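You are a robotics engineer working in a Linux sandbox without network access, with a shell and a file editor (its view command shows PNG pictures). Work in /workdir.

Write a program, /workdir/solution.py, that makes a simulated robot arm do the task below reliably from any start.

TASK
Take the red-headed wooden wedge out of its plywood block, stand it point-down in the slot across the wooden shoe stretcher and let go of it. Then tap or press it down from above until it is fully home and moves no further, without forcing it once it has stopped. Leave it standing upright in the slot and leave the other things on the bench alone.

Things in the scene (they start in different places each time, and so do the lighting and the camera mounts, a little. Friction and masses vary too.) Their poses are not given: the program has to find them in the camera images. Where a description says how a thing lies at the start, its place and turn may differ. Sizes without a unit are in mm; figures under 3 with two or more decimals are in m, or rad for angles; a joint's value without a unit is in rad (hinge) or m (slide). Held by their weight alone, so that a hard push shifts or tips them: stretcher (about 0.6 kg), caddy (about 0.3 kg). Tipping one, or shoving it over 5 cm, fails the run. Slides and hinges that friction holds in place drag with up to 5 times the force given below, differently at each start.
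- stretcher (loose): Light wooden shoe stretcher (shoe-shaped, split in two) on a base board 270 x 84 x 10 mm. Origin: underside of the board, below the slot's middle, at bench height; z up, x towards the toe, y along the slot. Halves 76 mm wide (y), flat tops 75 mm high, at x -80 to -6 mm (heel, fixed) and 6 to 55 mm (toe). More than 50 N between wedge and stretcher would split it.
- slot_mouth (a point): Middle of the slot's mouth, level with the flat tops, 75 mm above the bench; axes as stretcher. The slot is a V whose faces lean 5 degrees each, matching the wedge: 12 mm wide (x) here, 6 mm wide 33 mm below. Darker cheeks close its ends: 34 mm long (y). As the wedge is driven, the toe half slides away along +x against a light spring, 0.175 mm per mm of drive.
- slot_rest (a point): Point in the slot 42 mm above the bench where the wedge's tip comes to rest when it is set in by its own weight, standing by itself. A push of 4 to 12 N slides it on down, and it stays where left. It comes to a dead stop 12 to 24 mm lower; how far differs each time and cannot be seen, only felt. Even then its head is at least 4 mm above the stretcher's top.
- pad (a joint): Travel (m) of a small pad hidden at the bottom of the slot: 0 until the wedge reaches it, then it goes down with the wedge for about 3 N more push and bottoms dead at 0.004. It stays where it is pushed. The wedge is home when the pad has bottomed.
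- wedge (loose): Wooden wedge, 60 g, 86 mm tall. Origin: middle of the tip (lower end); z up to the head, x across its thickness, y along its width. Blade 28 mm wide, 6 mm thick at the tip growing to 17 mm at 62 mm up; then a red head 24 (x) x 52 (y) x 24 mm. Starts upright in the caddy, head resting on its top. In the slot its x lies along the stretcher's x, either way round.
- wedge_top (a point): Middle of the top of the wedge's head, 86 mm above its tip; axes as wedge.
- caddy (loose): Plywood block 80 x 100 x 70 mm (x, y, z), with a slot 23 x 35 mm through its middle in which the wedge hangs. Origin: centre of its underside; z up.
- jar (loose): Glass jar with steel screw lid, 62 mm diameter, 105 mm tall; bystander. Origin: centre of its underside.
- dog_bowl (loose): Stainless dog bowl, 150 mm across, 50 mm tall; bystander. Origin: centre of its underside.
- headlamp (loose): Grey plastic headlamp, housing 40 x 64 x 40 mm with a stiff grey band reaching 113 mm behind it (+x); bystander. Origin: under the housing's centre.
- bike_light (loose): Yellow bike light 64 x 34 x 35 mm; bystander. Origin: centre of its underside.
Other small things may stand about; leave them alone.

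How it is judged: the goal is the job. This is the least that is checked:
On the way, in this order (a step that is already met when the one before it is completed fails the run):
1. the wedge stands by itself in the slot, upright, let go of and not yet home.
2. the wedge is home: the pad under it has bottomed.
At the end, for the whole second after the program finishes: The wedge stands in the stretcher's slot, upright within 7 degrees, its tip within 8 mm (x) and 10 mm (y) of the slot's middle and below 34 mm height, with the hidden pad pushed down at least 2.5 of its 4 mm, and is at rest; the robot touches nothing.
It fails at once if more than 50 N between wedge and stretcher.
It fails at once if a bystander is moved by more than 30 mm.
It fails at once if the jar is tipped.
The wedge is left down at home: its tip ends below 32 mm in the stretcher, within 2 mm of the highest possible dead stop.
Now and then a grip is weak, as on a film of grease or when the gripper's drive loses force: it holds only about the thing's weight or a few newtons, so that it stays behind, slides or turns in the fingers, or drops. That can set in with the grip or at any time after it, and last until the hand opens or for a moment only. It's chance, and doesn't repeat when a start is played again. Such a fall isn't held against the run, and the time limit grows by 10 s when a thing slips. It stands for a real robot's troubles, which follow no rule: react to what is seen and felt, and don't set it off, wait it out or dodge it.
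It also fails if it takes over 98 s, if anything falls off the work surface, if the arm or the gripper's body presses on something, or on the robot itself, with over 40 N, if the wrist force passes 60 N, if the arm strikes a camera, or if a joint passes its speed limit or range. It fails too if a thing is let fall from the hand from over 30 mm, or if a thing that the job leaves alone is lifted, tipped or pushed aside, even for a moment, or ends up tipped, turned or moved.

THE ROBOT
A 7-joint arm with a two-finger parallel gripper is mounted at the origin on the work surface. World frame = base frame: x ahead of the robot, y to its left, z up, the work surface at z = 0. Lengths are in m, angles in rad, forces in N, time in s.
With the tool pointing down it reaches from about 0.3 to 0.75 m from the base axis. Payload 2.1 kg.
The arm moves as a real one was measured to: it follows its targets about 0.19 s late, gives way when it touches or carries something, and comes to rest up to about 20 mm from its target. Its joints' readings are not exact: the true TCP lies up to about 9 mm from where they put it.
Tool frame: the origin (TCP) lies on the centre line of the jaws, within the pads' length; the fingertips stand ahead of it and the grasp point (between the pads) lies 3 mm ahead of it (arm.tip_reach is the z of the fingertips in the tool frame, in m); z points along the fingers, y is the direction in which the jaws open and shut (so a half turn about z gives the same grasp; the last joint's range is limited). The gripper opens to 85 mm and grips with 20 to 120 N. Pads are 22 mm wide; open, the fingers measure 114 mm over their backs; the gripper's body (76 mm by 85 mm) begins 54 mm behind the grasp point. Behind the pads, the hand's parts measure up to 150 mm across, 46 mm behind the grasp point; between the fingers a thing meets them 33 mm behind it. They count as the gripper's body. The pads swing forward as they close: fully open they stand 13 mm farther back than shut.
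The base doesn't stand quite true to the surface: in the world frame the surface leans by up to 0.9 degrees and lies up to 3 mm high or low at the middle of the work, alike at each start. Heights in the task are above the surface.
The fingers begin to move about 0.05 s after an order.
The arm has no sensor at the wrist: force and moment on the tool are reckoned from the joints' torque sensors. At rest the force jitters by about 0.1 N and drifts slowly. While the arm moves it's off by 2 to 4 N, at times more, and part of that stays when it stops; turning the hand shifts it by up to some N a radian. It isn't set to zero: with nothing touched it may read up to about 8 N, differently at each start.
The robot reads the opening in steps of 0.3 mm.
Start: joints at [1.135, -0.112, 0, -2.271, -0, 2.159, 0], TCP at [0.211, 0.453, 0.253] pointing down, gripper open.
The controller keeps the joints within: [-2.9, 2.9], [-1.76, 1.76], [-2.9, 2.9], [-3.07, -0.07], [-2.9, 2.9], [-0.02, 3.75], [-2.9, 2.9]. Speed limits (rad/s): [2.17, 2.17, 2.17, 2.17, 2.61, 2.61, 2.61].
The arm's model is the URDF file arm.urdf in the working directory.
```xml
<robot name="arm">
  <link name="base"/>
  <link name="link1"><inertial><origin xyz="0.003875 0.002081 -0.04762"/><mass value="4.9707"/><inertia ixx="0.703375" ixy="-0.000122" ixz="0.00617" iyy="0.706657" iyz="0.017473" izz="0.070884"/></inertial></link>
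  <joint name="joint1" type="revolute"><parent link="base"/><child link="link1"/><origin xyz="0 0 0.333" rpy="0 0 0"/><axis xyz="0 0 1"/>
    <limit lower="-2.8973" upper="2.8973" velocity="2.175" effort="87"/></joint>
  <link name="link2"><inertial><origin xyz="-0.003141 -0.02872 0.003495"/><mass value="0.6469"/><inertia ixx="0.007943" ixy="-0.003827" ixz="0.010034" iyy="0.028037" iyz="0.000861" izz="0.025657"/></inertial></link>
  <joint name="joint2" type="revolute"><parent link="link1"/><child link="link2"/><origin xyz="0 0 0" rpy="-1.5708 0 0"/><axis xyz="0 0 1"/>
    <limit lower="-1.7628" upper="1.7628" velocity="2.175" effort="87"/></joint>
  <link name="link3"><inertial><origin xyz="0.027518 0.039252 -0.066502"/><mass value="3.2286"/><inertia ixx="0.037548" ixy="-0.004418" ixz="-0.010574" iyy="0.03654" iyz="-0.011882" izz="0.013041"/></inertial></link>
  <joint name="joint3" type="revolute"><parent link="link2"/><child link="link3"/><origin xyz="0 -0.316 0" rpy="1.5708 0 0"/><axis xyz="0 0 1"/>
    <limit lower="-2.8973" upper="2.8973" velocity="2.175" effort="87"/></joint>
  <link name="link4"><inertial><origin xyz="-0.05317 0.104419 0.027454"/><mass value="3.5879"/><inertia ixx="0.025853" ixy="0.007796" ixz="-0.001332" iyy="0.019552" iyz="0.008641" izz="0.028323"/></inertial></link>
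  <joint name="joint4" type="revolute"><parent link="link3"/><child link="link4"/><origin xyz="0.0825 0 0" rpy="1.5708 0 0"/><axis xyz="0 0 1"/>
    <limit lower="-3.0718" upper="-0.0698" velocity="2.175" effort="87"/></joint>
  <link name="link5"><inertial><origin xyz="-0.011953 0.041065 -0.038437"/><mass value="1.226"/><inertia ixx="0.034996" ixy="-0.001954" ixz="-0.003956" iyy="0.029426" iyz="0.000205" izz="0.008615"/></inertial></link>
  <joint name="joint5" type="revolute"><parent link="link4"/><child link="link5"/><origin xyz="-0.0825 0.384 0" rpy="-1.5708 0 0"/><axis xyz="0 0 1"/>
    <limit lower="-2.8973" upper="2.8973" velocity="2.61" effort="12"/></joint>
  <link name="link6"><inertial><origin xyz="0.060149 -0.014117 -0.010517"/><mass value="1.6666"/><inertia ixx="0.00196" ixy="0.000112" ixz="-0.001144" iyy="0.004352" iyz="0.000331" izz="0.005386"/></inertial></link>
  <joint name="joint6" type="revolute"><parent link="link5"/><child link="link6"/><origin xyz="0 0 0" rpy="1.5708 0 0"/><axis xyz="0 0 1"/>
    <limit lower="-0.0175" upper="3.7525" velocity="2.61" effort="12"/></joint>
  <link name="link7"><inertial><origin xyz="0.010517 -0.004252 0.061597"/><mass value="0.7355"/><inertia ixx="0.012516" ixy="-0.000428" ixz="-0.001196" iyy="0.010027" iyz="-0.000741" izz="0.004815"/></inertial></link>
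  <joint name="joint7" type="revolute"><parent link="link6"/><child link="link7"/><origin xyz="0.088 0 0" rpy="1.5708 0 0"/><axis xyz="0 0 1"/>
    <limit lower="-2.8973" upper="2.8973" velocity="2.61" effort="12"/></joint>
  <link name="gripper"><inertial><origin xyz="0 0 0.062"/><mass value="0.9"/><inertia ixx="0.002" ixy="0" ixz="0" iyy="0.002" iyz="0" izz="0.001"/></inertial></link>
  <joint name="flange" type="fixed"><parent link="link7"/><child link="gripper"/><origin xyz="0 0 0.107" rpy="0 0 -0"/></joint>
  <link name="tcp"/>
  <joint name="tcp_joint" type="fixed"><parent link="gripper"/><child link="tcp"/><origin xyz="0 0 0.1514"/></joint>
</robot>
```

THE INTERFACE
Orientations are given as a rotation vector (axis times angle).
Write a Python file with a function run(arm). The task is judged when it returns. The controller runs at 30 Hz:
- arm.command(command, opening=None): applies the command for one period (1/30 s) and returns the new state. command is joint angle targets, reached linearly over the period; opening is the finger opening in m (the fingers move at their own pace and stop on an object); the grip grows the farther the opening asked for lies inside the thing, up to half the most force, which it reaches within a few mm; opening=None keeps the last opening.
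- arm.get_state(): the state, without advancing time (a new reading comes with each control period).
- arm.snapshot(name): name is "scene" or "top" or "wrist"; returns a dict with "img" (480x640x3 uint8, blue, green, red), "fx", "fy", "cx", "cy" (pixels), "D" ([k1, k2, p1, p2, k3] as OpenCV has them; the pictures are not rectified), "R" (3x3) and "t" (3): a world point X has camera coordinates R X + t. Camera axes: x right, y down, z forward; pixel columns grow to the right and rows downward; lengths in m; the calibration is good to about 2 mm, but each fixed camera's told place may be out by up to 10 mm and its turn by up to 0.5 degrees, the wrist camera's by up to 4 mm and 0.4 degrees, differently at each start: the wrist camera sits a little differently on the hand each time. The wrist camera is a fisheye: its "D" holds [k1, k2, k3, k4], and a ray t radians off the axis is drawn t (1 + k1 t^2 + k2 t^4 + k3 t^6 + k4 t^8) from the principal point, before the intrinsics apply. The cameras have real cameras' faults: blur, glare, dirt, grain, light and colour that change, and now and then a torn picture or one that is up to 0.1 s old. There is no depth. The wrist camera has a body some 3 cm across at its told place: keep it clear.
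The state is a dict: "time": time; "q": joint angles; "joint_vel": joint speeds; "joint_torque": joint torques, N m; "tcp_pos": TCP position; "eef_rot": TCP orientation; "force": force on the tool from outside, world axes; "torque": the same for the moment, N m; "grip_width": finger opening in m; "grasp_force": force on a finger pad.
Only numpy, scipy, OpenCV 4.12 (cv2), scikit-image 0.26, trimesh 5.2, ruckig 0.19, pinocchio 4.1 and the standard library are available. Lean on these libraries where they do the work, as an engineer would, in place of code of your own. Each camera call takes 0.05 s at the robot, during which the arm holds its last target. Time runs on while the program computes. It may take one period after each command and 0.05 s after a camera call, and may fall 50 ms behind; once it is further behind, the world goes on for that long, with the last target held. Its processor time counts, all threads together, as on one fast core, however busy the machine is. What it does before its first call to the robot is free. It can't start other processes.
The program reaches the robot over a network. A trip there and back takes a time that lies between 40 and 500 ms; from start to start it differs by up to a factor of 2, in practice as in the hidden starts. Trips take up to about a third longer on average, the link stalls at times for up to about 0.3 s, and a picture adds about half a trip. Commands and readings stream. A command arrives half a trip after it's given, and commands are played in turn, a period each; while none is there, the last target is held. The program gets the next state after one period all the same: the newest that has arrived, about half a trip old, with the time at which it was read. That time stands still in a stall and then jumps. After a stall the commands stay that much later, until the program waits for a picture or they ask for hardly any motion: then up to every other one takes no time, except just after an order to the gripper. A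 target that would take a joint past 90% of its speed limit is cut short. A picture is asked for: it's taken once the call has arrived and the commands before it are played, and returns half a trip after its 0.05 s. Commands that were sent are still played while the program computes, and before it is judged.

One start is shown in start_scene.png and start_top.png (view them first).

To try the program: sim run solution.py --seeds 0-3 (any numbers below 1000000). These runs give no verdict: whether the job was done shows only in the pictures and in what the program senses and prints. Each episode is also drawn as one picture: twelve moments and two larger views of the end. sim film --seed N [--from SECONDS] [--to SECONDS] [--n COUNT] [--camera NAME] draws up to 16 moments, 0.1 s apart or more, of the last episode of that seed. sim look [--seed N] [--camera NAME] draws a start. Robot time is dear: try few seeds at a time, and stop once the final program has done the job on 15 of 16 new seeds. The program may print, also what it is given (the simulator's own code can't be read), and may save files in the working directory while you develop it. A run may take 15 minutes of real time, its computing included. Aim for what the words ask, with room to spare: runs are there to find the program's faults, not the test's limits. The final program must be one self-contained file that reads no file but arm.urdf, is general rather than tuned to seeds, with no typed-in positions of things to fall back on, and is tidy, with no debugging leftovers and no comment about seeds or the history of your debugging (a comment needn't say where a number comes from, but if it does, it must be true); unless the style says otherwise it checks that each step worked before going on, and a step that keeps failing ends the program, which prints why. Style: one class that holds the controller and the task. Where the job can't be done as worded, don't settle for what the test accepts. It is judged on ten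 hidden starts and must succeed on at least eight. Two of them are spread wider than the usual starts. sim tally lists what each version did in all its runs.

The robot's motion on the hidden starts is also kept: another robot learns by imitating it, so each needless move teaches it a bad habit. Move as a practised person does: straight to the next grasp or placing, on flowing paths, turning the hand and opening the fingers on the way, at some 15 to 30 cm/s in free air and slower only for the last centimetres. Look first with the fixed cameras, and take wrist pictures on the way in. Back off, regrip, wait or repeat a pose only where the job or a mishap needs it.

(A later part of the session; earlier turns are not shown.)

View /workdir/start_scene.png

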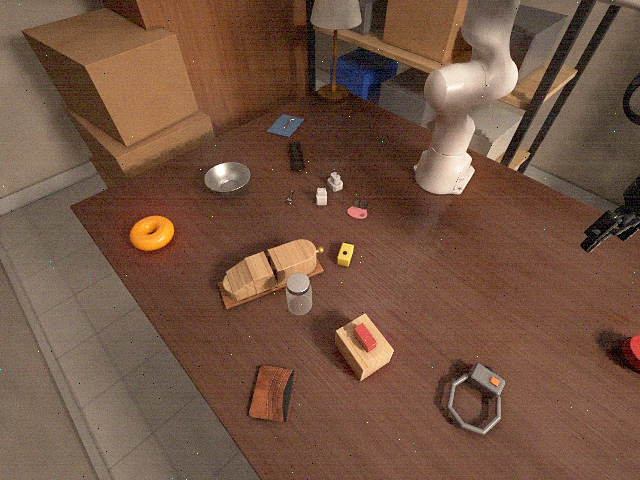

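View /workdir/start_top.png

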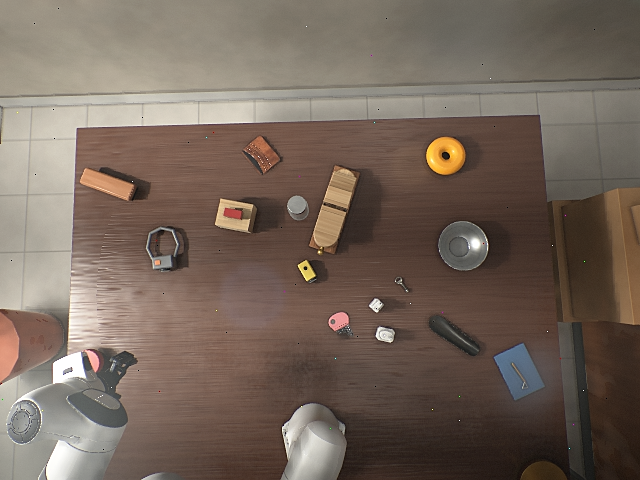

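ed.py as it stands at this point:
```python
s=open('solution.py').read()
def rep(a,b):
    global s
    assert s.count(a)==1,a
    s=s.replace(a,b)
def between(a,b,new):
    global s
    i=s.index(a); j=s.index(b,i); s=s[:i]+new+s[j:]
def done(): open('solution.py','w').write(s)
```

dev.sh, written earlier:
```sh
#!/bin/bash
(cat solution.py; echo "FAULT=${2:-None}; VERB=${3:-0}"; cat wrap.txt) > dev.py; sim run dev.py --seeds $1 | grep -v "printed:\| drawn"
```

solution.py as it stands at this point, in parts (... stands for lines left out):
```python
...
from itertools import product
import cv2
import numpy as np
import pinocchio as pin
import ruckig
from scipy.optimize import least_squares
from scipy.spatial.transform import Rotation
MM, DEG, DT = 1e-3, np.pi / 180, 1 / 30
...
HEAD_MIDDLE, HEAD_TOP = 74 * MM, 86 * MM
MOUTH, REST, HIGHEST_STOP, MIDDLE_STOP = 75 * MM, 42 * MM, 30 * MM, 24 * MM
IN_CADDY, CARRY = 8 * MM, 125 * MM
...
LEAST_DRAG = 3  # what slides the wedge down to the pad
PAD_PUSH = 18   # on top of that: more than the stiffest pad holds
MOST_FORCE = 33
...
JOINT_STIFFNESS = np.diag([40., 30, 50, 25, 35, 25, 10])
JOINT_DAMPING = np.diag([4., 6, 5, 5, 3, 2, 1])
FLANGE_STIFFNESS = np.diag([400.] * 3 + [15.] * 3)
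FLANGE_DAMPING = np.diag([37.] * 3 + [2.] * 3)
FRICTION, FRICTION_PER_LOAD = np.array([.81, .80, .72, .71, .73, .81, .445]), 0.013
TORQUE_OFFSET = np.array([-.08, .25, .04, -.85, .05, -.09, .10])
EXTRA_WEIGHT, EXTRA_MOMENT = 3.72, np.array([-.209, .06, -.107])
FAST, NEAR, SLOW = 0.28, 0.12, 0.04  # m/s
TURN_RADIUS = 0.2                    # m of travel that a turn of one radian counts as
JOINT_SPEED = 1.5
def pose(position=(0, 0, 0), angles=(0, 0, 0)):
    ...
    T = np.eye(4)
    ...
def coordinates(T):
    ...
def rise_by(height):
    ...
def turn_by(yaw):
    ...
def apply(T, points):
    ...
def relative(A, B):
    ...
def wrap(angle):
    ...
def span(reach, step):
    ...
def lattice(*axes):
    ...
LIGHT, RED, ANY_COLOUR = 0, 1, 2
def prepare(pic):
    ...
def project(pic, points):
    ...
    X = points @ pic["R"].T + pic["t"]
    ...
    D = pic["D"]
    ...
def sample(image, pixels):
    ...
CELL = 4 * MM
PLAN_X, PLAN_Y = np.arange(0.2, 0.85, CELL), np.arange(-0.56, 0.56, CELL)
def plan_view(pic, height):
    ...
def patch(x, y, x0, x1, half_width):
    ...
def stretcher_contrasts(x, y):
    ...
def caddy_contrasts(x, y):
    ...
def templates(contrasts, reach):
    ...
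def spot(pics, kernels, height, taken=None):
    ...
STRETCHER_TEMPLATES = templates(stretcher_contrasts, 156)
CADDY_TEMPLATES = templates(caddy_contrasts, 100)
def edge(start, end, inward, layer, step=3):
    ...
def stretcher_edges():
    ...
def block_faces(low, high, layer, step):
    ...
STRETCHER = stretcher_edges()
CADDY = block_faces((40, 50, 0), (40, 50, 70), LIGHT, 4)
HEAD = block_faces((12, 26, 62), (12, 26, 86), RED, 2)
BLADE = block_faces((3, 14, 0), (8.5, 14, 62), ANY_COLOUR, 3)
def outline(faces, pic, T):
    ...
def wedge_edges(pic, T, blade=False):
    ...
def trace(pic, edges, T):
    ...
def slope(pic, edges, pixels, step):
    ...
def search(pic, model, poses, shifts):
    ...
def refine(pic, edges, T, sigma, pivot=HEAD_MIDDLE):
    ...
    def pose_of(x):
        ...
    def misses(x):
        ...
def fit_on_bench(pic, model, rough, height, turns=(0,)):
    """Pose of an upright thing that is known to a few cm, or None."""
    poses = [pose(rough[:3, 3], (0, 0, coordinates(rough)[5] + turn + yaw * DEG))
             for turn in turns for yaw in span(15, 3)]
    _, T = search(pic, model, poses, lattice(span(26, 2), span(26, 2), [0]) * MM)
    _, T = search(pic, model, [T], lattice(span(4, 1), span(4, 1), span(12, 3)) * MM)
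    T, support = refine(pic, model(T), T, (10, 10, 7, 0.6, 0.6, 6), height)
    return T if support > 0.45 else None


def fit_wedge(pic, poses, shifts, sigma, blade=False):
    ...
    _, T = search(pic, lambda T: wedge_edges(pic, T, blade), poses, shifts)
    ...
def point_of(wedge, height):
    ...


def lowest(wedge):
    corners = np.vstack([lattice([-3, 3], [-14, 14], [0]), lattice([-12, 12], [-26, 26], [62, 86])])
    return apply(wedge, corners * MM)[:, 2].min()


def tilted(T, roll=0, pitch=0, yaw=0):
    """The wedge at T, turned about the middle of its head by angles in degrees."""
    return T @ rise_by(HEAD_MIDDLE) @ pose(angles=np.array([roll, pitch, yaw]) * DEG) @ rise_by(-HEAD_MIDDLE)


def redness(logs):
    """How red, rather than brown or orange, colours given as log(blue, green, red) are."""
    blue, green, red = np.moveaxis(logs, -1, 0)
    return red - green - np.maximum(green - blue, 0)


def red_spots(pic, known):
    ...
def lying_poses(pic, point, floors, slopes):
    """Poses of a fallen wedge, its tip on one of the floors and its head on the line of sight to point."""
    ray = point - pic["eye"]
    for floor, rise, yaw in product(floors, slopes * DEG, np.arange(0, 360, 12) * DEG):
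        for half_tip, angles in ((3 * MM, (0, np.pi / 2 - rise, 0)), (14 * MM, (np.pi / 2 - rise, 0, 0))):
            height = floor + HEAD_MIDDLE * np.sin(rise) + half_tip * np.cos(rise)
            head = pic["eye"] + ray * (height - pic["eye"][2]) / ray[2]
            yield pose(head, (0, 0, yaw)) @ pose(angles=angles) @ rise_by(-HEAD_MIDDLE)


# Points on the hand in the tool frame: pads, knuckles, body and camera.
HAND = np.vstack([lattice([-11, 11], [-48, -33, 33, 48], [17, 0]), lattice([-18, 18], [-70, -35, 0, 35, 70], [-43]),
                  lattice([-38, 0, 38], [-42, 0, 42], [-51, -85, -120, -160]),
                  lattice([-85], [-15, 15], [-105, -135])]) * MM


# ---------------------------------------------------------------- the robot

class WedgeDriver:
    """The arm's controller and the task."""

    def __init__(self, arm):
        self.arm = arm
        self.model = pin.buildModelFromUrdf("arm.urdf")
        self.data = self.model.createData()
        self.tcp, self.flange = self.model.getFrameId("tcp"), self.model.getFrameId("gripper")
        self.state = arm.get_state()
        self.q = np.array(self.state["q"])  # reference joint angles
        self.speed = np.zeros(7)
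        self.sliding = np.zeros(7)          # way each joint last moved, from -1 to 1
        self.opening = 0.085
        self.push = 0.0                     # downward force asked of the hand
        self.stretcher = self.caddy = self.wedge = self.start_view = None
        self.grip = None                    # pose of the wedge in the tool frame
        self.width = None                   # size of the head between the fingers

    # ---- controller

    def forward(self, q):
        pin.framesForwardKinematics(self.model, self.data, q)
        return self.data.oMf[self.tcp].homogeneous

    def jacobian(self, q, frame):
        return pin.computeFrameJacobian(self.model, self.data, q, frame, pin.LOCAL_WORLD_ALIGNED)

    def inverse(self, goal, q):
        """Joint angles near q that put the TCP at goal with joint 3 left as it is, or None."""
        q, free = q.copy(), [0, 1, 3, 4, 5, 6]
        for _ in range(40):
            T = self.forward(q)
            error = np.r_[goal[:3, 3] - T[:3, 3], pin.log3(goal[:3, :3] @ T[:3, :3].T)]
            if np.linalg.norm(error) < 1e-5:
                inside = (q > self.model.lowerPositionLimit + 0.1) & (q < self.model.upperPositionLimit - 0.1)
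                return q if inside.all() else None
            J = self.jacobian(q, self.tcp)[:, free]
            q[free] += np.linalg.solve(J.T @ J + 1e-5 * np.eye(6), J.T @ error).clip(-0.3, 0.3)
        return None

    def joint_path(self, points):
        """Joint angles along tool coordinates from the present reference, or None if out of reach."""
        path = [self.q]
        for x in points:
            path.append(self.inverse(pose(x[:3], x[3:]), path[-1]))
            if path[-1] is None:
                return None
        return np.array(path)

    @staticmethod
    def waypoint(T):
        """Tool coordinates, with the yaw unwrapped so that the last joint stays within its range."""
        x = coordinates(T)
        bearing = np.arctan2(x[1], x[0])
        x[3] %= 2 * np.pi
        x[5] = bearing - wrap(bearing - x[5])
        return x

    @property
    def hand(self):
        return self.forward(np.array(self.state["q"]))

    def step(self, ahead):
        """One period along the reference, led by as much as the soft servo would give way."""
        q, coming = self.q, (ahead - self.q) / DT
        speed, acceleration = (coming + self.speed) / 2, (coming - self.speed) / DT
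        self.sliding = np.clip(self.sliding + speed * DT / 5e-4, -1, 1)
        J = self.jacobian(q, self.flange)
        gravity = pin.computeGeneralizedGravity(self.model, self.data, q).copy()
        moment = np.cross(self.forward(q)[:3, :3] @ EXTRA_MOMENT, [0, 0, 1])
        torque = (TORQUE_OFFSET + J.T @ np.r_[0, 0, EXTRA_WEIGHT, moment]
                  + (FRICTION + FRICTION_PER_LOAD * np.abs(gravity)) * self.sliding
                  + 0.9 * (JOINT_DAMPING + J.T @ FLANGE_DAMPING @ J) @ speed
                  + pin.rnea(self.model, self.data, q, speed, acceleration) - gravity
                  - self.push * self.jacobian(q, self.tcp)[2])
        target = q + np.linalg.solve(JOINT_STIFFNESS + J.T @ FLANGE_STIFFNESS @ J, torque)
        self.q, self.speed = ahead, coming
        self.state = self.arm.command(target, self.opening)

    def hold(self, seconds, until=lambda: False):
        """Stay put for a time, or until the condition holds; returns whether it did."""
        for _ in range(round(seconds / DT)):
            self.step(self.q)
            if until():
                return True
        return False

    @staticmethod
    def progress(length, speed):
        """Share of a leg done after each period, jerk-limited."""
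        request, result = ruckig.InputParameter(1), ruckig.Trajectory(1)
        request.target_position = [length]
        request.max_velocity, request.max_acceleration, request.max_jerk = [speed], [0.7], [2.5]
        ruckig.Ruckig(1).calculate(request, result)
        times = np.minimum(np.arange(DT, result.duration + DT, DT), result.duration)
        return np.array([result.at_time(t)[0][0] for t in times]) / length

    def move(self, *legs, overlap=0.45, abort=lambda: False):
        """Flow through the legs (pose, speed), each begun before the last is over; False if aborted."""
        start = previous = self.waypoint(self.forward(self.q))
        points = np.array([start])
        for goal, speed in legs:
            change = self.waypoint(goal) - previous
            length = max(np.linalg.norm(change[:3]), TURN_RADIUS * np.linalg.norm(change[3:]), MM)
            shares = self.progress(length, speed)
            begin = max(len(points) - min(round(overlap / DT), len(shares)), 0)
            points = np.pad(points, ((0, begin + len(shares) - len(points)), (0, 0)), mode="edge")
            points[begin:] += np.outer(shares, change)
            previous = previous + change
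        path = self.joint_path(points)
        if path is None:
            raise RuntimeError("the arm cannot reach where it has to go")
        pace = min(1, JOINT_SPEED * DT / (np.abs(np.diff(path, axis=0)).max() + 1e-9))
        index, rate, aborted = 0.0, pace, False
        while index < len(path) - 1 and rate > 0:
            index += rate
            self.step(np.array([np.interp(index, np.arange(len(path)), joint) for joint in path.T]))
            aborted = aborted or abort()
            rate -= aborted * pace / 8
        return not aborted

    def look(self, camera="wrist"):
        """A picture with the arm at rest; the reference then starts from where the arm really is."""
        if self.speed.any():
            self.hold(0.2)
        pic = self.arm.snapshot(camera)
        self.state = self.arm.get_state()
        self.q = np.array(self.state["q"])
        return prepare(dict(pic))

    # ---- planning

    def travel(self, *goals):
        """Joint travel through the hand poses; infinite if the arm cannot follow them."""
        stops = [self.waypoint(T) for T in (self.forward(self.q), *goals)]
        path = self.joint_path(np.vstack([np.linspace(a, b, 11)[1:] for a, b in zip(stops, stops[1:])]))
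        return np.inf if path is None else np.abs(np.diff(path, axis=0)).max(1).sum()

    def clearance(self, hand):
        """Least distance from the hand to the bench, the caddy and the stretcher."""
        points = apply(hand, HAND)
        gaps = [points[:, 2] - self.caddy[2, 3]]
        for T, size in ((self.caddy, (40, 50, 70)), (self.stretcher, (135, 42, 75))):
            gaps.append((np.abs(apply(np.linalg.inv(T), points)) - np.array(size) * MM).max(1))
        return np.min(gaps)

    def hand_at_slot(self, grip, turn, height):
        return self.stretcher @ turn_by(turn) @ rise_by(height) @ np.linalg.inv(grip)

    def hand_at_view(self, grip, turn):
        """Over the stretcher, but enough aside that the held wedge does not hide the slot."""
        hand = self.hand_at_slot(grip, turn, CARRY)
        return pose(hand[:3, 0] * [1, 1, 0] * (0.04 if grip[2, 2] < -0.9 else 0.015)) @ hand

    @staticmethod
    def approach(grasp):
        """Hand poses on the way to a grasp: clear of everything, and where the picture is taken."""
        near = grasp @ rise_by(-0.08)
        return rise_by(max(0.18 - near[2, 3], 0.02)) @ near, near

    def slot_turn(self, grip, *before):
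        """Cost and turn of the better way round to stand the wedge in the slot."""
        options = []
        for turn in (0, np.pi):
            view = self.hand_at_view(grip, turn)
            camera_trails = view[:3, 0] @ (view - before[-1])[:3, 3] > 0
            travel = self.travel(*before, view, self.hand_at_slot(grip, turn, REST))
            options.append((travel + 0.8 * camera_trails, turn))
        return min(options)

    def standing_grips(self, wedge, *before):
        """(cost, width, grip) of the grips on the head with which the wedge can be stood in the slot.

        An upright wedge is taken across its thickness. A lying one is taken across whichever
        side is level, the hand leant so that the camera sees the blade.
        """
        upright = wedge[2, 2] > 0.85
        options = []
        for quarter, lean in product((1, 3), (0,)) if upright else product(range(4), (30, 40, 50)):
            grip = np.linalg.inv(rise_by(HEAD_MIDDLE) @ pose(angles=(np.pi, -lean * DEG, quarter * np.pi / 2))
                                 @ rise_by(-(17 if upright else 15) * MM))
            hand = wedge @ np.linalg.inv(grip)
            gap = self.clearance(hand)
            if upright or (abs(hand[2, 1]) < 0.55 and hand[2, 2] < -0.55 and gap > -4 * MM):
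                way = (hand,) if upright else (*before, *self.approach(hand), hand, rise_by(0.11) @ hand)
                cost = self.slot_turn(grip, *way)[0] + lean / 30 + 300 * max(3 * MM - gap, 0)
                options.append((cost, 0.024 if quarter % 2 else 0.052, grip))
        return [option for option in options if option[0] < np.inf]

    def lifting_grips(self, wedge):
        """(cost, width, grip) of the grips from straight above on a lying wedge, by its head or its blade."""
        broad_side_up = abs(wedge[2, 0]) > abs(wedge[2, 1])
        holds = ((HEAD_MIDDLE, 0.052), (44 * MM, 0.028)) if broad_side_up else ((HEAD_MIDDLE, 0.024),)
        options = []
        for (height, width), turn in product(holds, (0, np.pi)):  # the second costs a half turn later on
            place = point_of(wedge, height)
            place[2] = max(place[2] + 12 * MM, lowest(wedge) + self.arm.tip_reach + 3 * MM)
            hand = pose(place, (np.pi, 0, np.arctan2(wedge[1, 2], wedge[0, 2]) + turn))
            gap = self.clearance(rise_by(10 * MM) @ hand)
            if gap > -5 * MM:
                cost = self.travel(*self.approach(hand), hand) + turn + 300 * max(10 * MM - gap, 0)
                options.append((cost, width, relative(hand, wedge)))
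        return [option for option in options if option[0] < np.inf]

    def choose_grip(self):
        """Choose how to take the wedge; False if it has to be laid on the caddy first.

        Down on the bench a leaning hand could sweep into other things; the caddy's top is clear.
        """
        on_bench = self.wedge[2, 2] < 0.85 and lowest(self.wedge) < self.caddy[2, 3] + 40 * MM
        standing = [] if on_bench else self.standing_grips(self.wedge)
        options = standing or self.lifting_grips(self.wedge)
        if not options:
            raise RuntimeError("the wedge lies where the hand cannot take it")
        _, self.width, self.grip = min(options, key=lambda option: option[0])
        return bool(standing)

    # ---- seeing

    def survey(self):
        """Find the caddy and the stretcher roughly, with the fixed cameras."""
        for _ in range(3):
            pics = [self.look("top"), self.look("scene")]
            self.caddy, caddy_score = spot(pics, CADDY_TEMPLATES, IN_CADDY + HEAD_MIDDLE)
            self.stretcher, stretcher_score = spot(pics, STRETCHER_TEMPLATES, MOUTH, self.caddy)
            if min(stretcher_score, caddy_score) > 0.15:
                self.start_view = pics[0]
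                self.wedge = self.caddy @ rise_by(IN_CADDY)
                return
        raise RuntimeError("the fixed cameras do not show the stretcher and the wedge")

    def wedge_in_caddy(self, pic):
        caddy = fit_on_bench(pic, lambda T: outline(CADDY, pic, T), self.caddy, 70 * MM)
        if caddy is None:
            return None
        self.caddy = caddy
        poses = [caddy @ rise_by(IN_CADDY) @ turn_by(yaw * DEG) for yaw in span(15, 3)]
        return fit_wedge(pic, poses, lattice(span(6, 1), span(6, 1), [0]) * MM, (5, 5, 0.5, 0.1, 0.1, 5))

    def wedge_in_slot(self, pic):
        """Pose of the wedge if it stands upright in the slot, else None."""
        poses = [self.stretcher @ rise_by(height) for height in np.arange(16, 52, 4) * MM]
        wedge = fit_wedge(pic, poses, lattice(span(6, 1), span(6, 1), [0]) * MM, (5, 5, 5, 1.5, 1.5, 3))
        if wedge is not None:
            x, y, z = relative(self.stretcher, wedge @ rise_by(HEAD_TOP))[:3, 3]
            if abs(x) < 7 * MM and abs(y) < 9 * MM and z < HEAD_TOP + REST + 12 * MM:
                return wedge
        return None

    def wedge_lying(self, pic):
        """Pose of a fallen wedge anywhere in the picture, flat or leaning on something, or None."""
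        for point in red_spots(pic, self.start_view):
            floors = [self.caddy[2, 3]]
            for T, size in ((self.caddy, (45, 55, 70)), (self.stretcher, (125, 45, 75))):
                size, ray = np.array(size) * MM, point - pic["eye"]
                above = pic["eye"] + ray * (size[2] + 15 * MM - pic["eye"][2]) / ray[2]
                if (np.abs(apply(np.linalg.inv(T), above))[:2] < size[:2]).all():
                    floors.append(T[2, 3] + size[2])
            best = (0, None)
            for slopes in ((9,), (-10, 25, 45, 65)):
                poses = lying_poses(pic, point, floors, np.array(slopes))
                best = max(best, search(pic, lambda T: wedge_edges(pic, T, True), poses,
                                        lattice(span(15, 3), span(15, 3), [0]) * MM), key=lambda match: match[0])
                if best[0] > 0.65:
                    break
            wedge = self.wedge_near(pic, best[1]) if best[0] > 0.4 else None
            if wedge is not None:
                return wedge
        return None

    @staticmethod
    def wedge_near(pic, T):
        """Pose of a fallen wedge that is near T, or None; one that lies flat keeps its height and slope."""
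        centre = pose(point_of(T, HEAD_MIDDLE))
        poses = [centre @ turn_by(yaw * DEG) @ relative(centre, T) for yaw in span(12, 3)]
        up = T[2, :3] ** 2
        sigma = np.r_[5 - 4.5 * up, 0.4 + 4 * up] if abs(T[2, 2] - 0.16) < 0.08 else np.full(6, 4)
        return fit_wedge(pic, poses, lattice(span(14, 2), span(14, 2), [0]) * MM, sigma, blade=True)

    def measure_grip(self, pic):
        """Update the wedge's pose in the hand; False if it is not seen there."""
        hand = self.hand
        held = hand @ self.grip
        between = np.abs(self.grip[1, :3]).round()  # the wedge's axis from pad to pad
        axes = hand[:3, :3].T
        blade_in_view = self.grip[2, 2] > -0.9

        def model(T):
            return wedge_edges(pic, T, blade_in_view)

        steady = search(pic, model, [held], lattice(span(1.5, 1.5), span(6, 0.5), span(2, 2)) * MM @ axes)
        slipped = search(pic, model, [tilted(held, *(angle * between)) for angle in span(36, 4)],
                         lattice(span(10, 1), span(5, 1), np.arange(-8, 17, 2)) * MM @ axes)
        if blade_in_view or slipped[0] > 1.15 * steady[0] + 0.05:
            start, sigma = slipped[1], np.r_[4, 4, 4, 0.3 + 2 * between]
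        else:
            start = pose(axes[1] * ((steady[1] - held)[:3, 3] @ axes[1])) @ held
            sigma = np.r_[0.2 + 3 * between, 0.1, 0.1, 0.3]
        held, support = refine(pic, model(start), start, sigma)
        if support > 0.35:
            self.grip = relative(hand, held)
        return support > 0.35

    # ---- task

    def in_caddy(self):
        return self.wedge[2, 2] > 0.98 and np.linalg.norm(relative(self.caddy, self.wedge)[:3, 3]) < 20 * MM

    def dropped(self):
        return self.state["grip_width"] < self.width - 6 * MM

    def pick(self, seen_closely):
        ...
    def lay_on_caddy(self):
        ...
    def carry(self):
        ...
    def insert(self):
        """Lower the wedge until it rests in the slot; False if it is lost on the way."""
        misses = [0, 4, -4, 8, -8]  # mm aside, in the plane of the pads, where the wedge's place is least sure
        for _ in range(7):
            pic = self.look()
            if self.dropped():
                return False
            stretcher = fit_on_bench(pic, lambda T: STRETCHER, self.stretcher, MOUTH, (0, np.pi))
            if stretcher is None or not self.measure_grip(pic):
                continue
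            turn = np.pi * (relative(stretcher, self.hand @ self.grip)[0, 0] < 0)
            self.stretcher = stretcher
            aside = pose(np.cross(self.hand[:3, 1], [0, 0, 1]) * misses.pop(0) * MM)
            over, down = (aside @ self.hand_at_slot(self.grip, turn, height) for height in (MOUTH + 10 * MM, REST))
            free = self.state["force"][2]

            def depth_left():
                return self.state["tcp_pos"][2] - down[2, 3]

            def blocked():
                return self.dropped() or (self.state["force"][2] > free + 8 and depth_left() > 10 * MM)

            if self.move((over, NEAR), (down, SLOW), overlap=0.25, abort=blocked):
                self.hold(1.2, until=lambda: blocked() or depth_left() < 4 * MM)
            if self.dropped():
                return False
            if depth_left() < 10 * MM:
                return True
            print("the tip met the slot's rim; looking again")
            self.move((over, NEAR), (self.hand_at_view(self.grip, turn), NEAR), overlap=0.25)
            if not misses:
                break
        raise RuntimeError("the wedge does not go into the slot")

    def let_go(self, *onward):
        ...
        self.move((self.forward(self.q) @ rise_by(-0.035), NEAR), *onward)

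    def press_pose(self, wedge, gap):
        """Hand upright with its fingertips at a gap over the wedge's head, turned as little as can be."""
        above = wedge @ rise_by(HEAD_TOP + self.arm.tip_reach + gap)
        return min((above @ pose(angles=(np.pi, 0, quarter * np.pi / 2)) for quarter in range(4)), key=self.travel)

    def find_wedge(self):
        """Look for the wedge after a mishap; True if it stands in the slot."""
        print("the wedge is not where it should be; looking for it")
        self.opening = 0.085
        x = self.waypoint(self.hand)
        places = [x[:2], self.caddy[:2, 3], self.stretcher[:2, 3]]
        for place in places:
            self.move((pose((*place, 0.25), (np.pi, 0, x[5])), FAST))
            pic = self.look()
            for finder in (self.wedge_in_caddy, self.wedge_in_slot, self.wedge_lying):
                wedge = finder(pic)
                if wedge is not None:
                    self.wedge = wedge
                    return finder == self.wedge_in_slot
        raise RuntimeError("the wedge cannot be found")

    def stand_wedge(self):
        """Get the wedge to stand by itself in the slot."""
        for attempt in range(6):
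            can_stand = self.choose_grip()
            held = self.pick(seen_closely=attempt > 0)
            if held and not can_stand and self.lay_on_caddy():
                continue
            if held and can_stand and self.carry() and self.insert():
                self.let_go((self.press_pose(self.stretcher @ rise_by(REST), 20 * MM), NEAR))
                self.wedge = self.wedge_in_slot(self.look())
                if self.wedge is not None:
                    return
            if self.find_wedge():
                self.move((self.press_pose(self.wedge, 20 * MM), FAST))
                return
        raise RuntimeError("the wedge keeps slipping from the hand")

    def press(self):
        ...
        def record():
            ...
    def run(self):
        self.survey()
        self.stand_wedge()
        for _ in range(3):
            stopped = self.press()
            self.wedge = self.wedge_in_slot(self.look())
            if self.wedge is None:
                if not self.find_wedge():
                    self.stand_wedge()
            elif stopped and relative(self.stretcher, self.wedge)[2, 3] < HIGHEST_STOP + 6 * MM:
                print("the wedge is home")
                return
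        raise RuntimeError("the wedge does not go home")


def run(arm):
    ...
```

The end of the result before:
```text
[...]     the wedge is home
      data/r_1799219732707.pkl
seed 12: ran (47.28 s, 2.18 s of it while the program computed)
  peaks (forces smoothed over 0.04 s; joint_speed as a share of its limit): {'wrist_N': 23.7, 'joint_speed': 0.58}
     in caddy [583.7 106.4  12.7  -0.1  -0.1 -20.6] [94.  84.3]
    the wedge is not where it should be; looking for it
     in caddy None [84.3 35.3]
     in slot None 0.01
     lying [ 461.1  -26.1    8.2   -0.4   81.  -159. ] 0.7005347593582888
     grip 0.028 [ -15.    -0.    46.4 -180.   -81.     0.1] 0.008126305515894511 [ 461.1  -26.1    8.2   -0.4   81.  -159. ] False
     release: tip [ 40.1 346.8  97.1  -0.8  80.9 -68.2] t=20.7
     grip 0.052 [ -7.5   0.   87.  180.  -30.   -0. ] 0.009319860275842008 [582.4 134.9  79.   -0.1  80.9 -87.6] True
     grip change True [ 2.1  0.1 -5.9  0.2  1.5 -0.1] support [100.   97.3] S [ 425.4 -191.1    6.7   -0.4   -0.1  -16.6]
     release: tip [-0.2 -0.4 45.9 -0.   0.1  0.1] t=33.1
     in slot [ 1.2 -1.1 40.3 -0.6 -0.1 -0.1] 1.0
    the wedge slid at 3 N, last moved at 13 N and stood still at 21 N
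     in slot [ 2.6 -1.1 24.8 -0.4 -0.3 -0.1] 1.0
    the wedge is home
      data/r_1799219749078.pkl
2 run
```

```bash
cd /workdir; python - <<'E'
from ed import *
rep("lattice(span(26, 2), span(26, 2), [0])","lattice(span(27, 3), span(27, 3), [0])")
between("    def measure_grip(","    # ---- task",'''    def measure_grip(self, pic):
        """Update the wedge's pose in the hand.

        Unless the blade is in view or the head has clearly slipped, only its place between the
        pads is taken from this picture: the rest was seen better before the grasp.
        """
        hand = self.hand
        held = hand @ self.grip
        between = np.abs(self.grip[1, :3]).round()  # the wedge's axis from pad to pad
        axes = hand[:3, :3].T
        blade_in_view = self.grip[2, 2] > -0.9

        def model(T):
            return wedge_edges(pic, T, blade_in_view)

        steady_score, T = search(pic, model, [held], lattice(span(1.5, 1.5), span(6, 0.5), span(2, 2)) * MM @ axes)
        held = pose(axes[1] * ((T - held)[:3, 3] @ axes[1])) @ held
        score, T = search(pic, model, [tilted(held, angle * between) for angle in span(36, 4)],
                          lattice(span(10, 1), span(1, 1), np.arange(-8, 17, 2)) * MM @ axes)
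        if blade_in_view or score > 1.15 * steady_score + 0.05:
            held, support = refine(pic, model(T), T, np.r_[4, 4, 4, 0.3 + 2 * between])
        else:
            held, support = refine(pic, model(held), held, np.r_[0.2 + 3 * between, 0.1, 0.1, 0.3])
        if support > 0.25:
            self.grip = relative(hand, held)

''')
between("def tilted(","def redness(",'''def tilted(wedge, angles):
    """The wedge turned about the middle of its head by roll, pitch and yaw."""
    return wedge @ rise_by(HEAD_MIDDLE) @ pose(angles=angles) @ rise_by(-HEAD_MIDDLE)


''')
rep("tilted(held, angle * between)","tilted(held, angle * DEG * between)")
rep('''            if stretcher is None or not self.measure_grip(pic):
                continue
''','''            if stretcher is None:
                print("the slot is not seen clearly; looking from a little higher")
                self.move((self.forward(self.q) @ pose((0.01, 0, -0.02)), NEAR))
                continue
            self.measure_grip(pic)
''')
rep("self.hold(1.2, until","self.hold(1.5, until")
rep("min(stretcher_score, caddy_score) > 0.15","min(stretcher_score, caddy_score) > 0.2")
rep('''        """Joint angles along tool coordinates from the present reference, or None if out of reach."""
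        path = [self.q]
        for x in points:
            path.append(self.inverse(pose(x[:3], x[3:]), path[-1]))
''','''        """Joint angles along tool coordinates, bowed away from the base if need be; None if out of reach."""
        radii = np.hypot(points[:, 0], points[:, 1])
        nearest = min(0.34, radii[0] - 0.06, radii[-1] - 0.06)
        stretch = 1 + 0.01 * np.logaddexp(0, (nearest - radii) / 0.01) / radii
        path = [self.q]
        for x, k in zip(points, stretch):
            path.append(self.inverse(pose(x[:3] * [k, k, 1], x[3:]), path[-1]))
''')
rep("np.linspace(a, b, 11)[1:] for","np.linspace(a, b, 11) for")
between("    def find_wedge(","    def stand_wedge(",'''    def find_wedge(self):
        """Look for the wedge after a mishap; True, with the hand ready over it, if it stands in the slot."""
        print("the wedge is not where it should be; looking for it")
        self.opening = 0.085
        here = self.waypoint(self.forward(self.q))
        for place in (here[:2], self.caddy[:2, 3], self.stretcher[:2, 3]):
            self.move((pose((*place, 0.24), (np.pi, 0, here[5])), FAST))
            pic = self.look()
            self.wedge = self.wedge_in_slot(pic)
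            if self.wedge is not None:
                self.move((self.press_pose(self.wedge, 20 * MM), FAST))
                return True
            self.wedge = self.wedge_in_caddy(pic)
            if self.wedge is None:
                self.wedge = self.wedge_lying(pic)
            if self.wedge is not None:
                return False
        raise RuntimeError("the wedge cannot be found")

''')
rep('''            if self.find_wedge():
                self.move((self.press_pose(self.wedge, 20 * MM), FAST))
                return
''','''            if self.find_wedge():
                return
''')
rep('''            if self.wedge is None:
                if not self.find_wedge():
                    self.stand_wedge()
''','''            if self.wedge is None and not self.find_wedge():
                self.stand_wedge()
''')
rep('''        self.caddy = caddy
        poses''','''        poses''')
rep('''        return fit_wedge(pic, poses, lattice(span(6, 1), span(6, 1), [0]) * MM, (5, 5, 0.5, 0.1, 0.1, 5))
''','''        wedge = fit_wedge(pic, poses, lattice(span(6, 1), span(6, 1), [0]) * MM, (5, 5, 0.5, 0.1, 0.1, 5))
        if wedge is not None:
            self.caddy = caddy
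        return wedge
''')
done()
E
./dev.sh 100-107
```

```text
seed 100: ran (21.09 s, 1.09 s of it while the program computed)
  peaks (forces smoothed over 0.04 s; joint_speed as a share of its limit): {'wrist_N': 23.64, 'joint_speed': 0.43}
     in caddy [ 660.7 -293.9   12.6   -0.2    0.1   23.9] [89.6 89.9]
     grip change None [-0.1 -0.1 -0.1 -0.  -0.  -0.1] support [97.1 84.6] S [582.9 125.9   1.5  -0.3  -0.9 -23.7]
     release: tip [-0.1 -0.2 44.9 -0.1 -0.   0. ] t=12.9
     in slot [ 0.3 -1.9 41.1 -1.  -0.  -0.3] 1.0
    the wedge slid at 1 N, last moved at 12 N and stood still at 21 N
     in slot [ 1.2 -1.  27.2 -0.2  0.  -0.3] 0.99
    the wedge is home
      data/r_1799219900789.pkl
seed 101: ran (21.1 s, 0.89 s of it while the program computed)
  peaks (forces smoothed over 0.04 s; joint_speed as a share of its limit): {'wrist_N': 24.23, 'joint_speed': 0.36}
     in caddy [585.  277.2  12.8   0.    0.    8.9] [94.  79.8]
     grip change None [-0.4  0.1 -0.1 -0.   0.   0.1] support [100.   92.3] S [ 483.  -167.2    5.2    0.    -0.5    5. ]
     release: tip [-0.6 -0.5 46.   0.   0.  -0.1] t=12.1
     in slot [ 0.2 -1.7 41.3 -1.   0.   0.1] 0.99
    the wedge slid at 3 N, last moved at 16 N and stood still at 22 N
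     in slot [ 1.9 -2.1 18.3 -0.5 -0.   0. ] 0.93
    the wedge is home
      data/r_1799219902633.pkl
seed 102: ran (21.8 s, 0.92 s of it while the program computed)
  peaks (forces smoothed over 0.04 s; joint_speed as a share of its limit): {'wrist_N': 24.7, 'joint_speed': 0.32}
     in caddy [ 500.  -121.7    8.4    0.1   -0.1    1.1] [86.6 87.6]
     grip change None [-0.7 -0.3  0.1 -0.  -0.  -0.1] support [98.9 75.8] S [427.  222.3  -0.6  -0.3  -1.  -10.2]
     release: tip [-0.8 -0.8 45.  -0.1  0.1 -0. ] t=13.1
     in slot [ 0.2 -2.7 40.2 -0.8  0.1  0.1] 1.0
    the wedge slid at 3 N, last moved at 8 N and stood still at 21 N
     in slot [ 1.5 -2.1 22.9 -0.4  0.1 -0.1] 1.0
    the wedge is home
      data/r_1799219900130.pkl
seed 103: ran (18.32 s, 0.8 s of it while the program computed)
  peaks (forces smoothed over 0.04 s; joint_speed as a share of its limit): {'wrist_N': 21.94, 'joint_speed': 0.39}
     in caddy [460.5  78.   12.9  -0.1   0.   10.6] [91.  74.2]
     grip change None [-1.6  0.2  0.1  0.  -0.   0. ] support [97.7 46.2] S [ 515.1 -140.8    3.9    0.    -0.4   18.6]
     release: tip [-0.2 -0.8 45.7  0.  -0.  -0. ] t=10.4
     in slot [ 0.2 -1.1 37.7 -1.3 -0.1  0.5] 0.99
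    the wedge slid at 2 N, last moved at 10 N and stood still at 21 N
     in slot [-4.9  1.3 27.  -0.2  0.1  0.1] 0.99
    the wedge is home
      data/r_1799219890162.pkl
seed 104: ran (19.57 s, 0.75 s of it while the program computed)
  peaks (forces smoothed over 0.04 s; joint_speed as a share of its limit): {'wrist_N': 22.61, 'joint_speed': 0.47}
     in caddy [ 507.  -169.4   13.9   -0.2    0.    12.6] [81.6 95.6]
     grip change None [-0.9 -0.  -0.1 -0.   0.  -0.1] support [95.4 78. ] S [478.6  92.    3.   -0.3  -0.9 -19.1]
     release: tip [-0.5 -0.8 46.  -0.1  0.1 -0. ] t=11.3
     in slot [ 0.2 -1.8 40.6 -0.7  0.1 -0.2] 0.98
    the wedge slid at 3 N, last moved at 16 N and stood still at 22 N
     in slot [ 1.8 -1.5 19.8 -0.4  0.1 -0.2] 1.0
    the wedge is home
      data/r_1799219985173.pkl
seed 105: ran (22.2 s, 0.75 s of it while the program computed)
  peaks (forces smoothed over 0.04 s; joint_speed as a share of its limit): {'wrist_N': 24.86, 'joint_speed': 0.33}
     in caddy [ 552.4 -257.6   14.9   -0.     0.     7.2] [74.6 91.1]
     grip change None [ 3.2  0.1 -0.2  0.  -0.   0. ] support [98.9 69.2] S [492.8 171.    5.2  -0.4  -1.1   1. ]
     release: tip [-0.5 -0.3 45.6 -0.   0.  -0. ] t=13.3
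     in slot [ 0.6 -1.7 39.4 -0.1  0.2 -0.1] 0.96
    the wedge slid at 2 N, last moved at 11 N and stood still at 21 N
     in slot [ 2.2 -1.5 20.4  0.1  0.1 -0.1] 0.91
    the wedge is home
      data/r_1799219994680.pkl
seed 106: ran (19.71 s, 0.8 s of it while the program computed)
  peaks (forces smoothed over 0.04 s; joint_speed as a share of its limit): {'wrist_N': 23.25, 'joint_speed': 0.36}
     in caddy [678.2 244.1  14.3  -0.   -0.  -24.4] [91.  70.8]
     grip change None [-0.3 -0.  -0.1 -0.  -0.  -0.1] support [98.9 56. ] S [ 626.1 -161.4    4.4    0.1   -0.5   -1.9]
     release: tip [-1.3 -0.5 46.   0.1  0.2 -0. ] t=11.4
     in slot [-0.6 -2.7 42.7 -1.4  0.   0.2] 0.98
    the wedge slid at 4 N, last moved at 9 N and stood still at 22 N
     in slot [ 0.6 -2.1 27.5 -0.8 -0.2  0.3] 0.99
    the wedge is home
      data/r_1799219991056.pkl
seed 107: ran (20.92 s, 0.75 s of it while the program computed)
  peaks (forces smoothed over 0.04 s; joint_speed as a share of its limit): {'wrist_N': 22.18, 'joint_speed': 0.39}
     in caddy [ 648.7 -246.3   11.2   -0.     0.1   20.2] [88.1 95.5]
     grip change None [ 1.  -0.1 -0.1  0.   0.  -0. ] support [97.1 72.5] S [468.5 225.4  -1.7  -0.1   0.1  12.3]
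     release: tip [ 1.2  0.5 45.6  0.  -0.2  0. ] t=12.9
     in slot [ 0.7  0.9 42.1  1.  -0.   0. ] 0.92
    the wedge slid at 3 N, last moved at 8 N and stood still at 22 N
     in slot [ 2.   1.4 24.9  0.2  0.2  0.1] 0.93
    the wedge is home
      data/r_1799219998858.pkl
8 run
```

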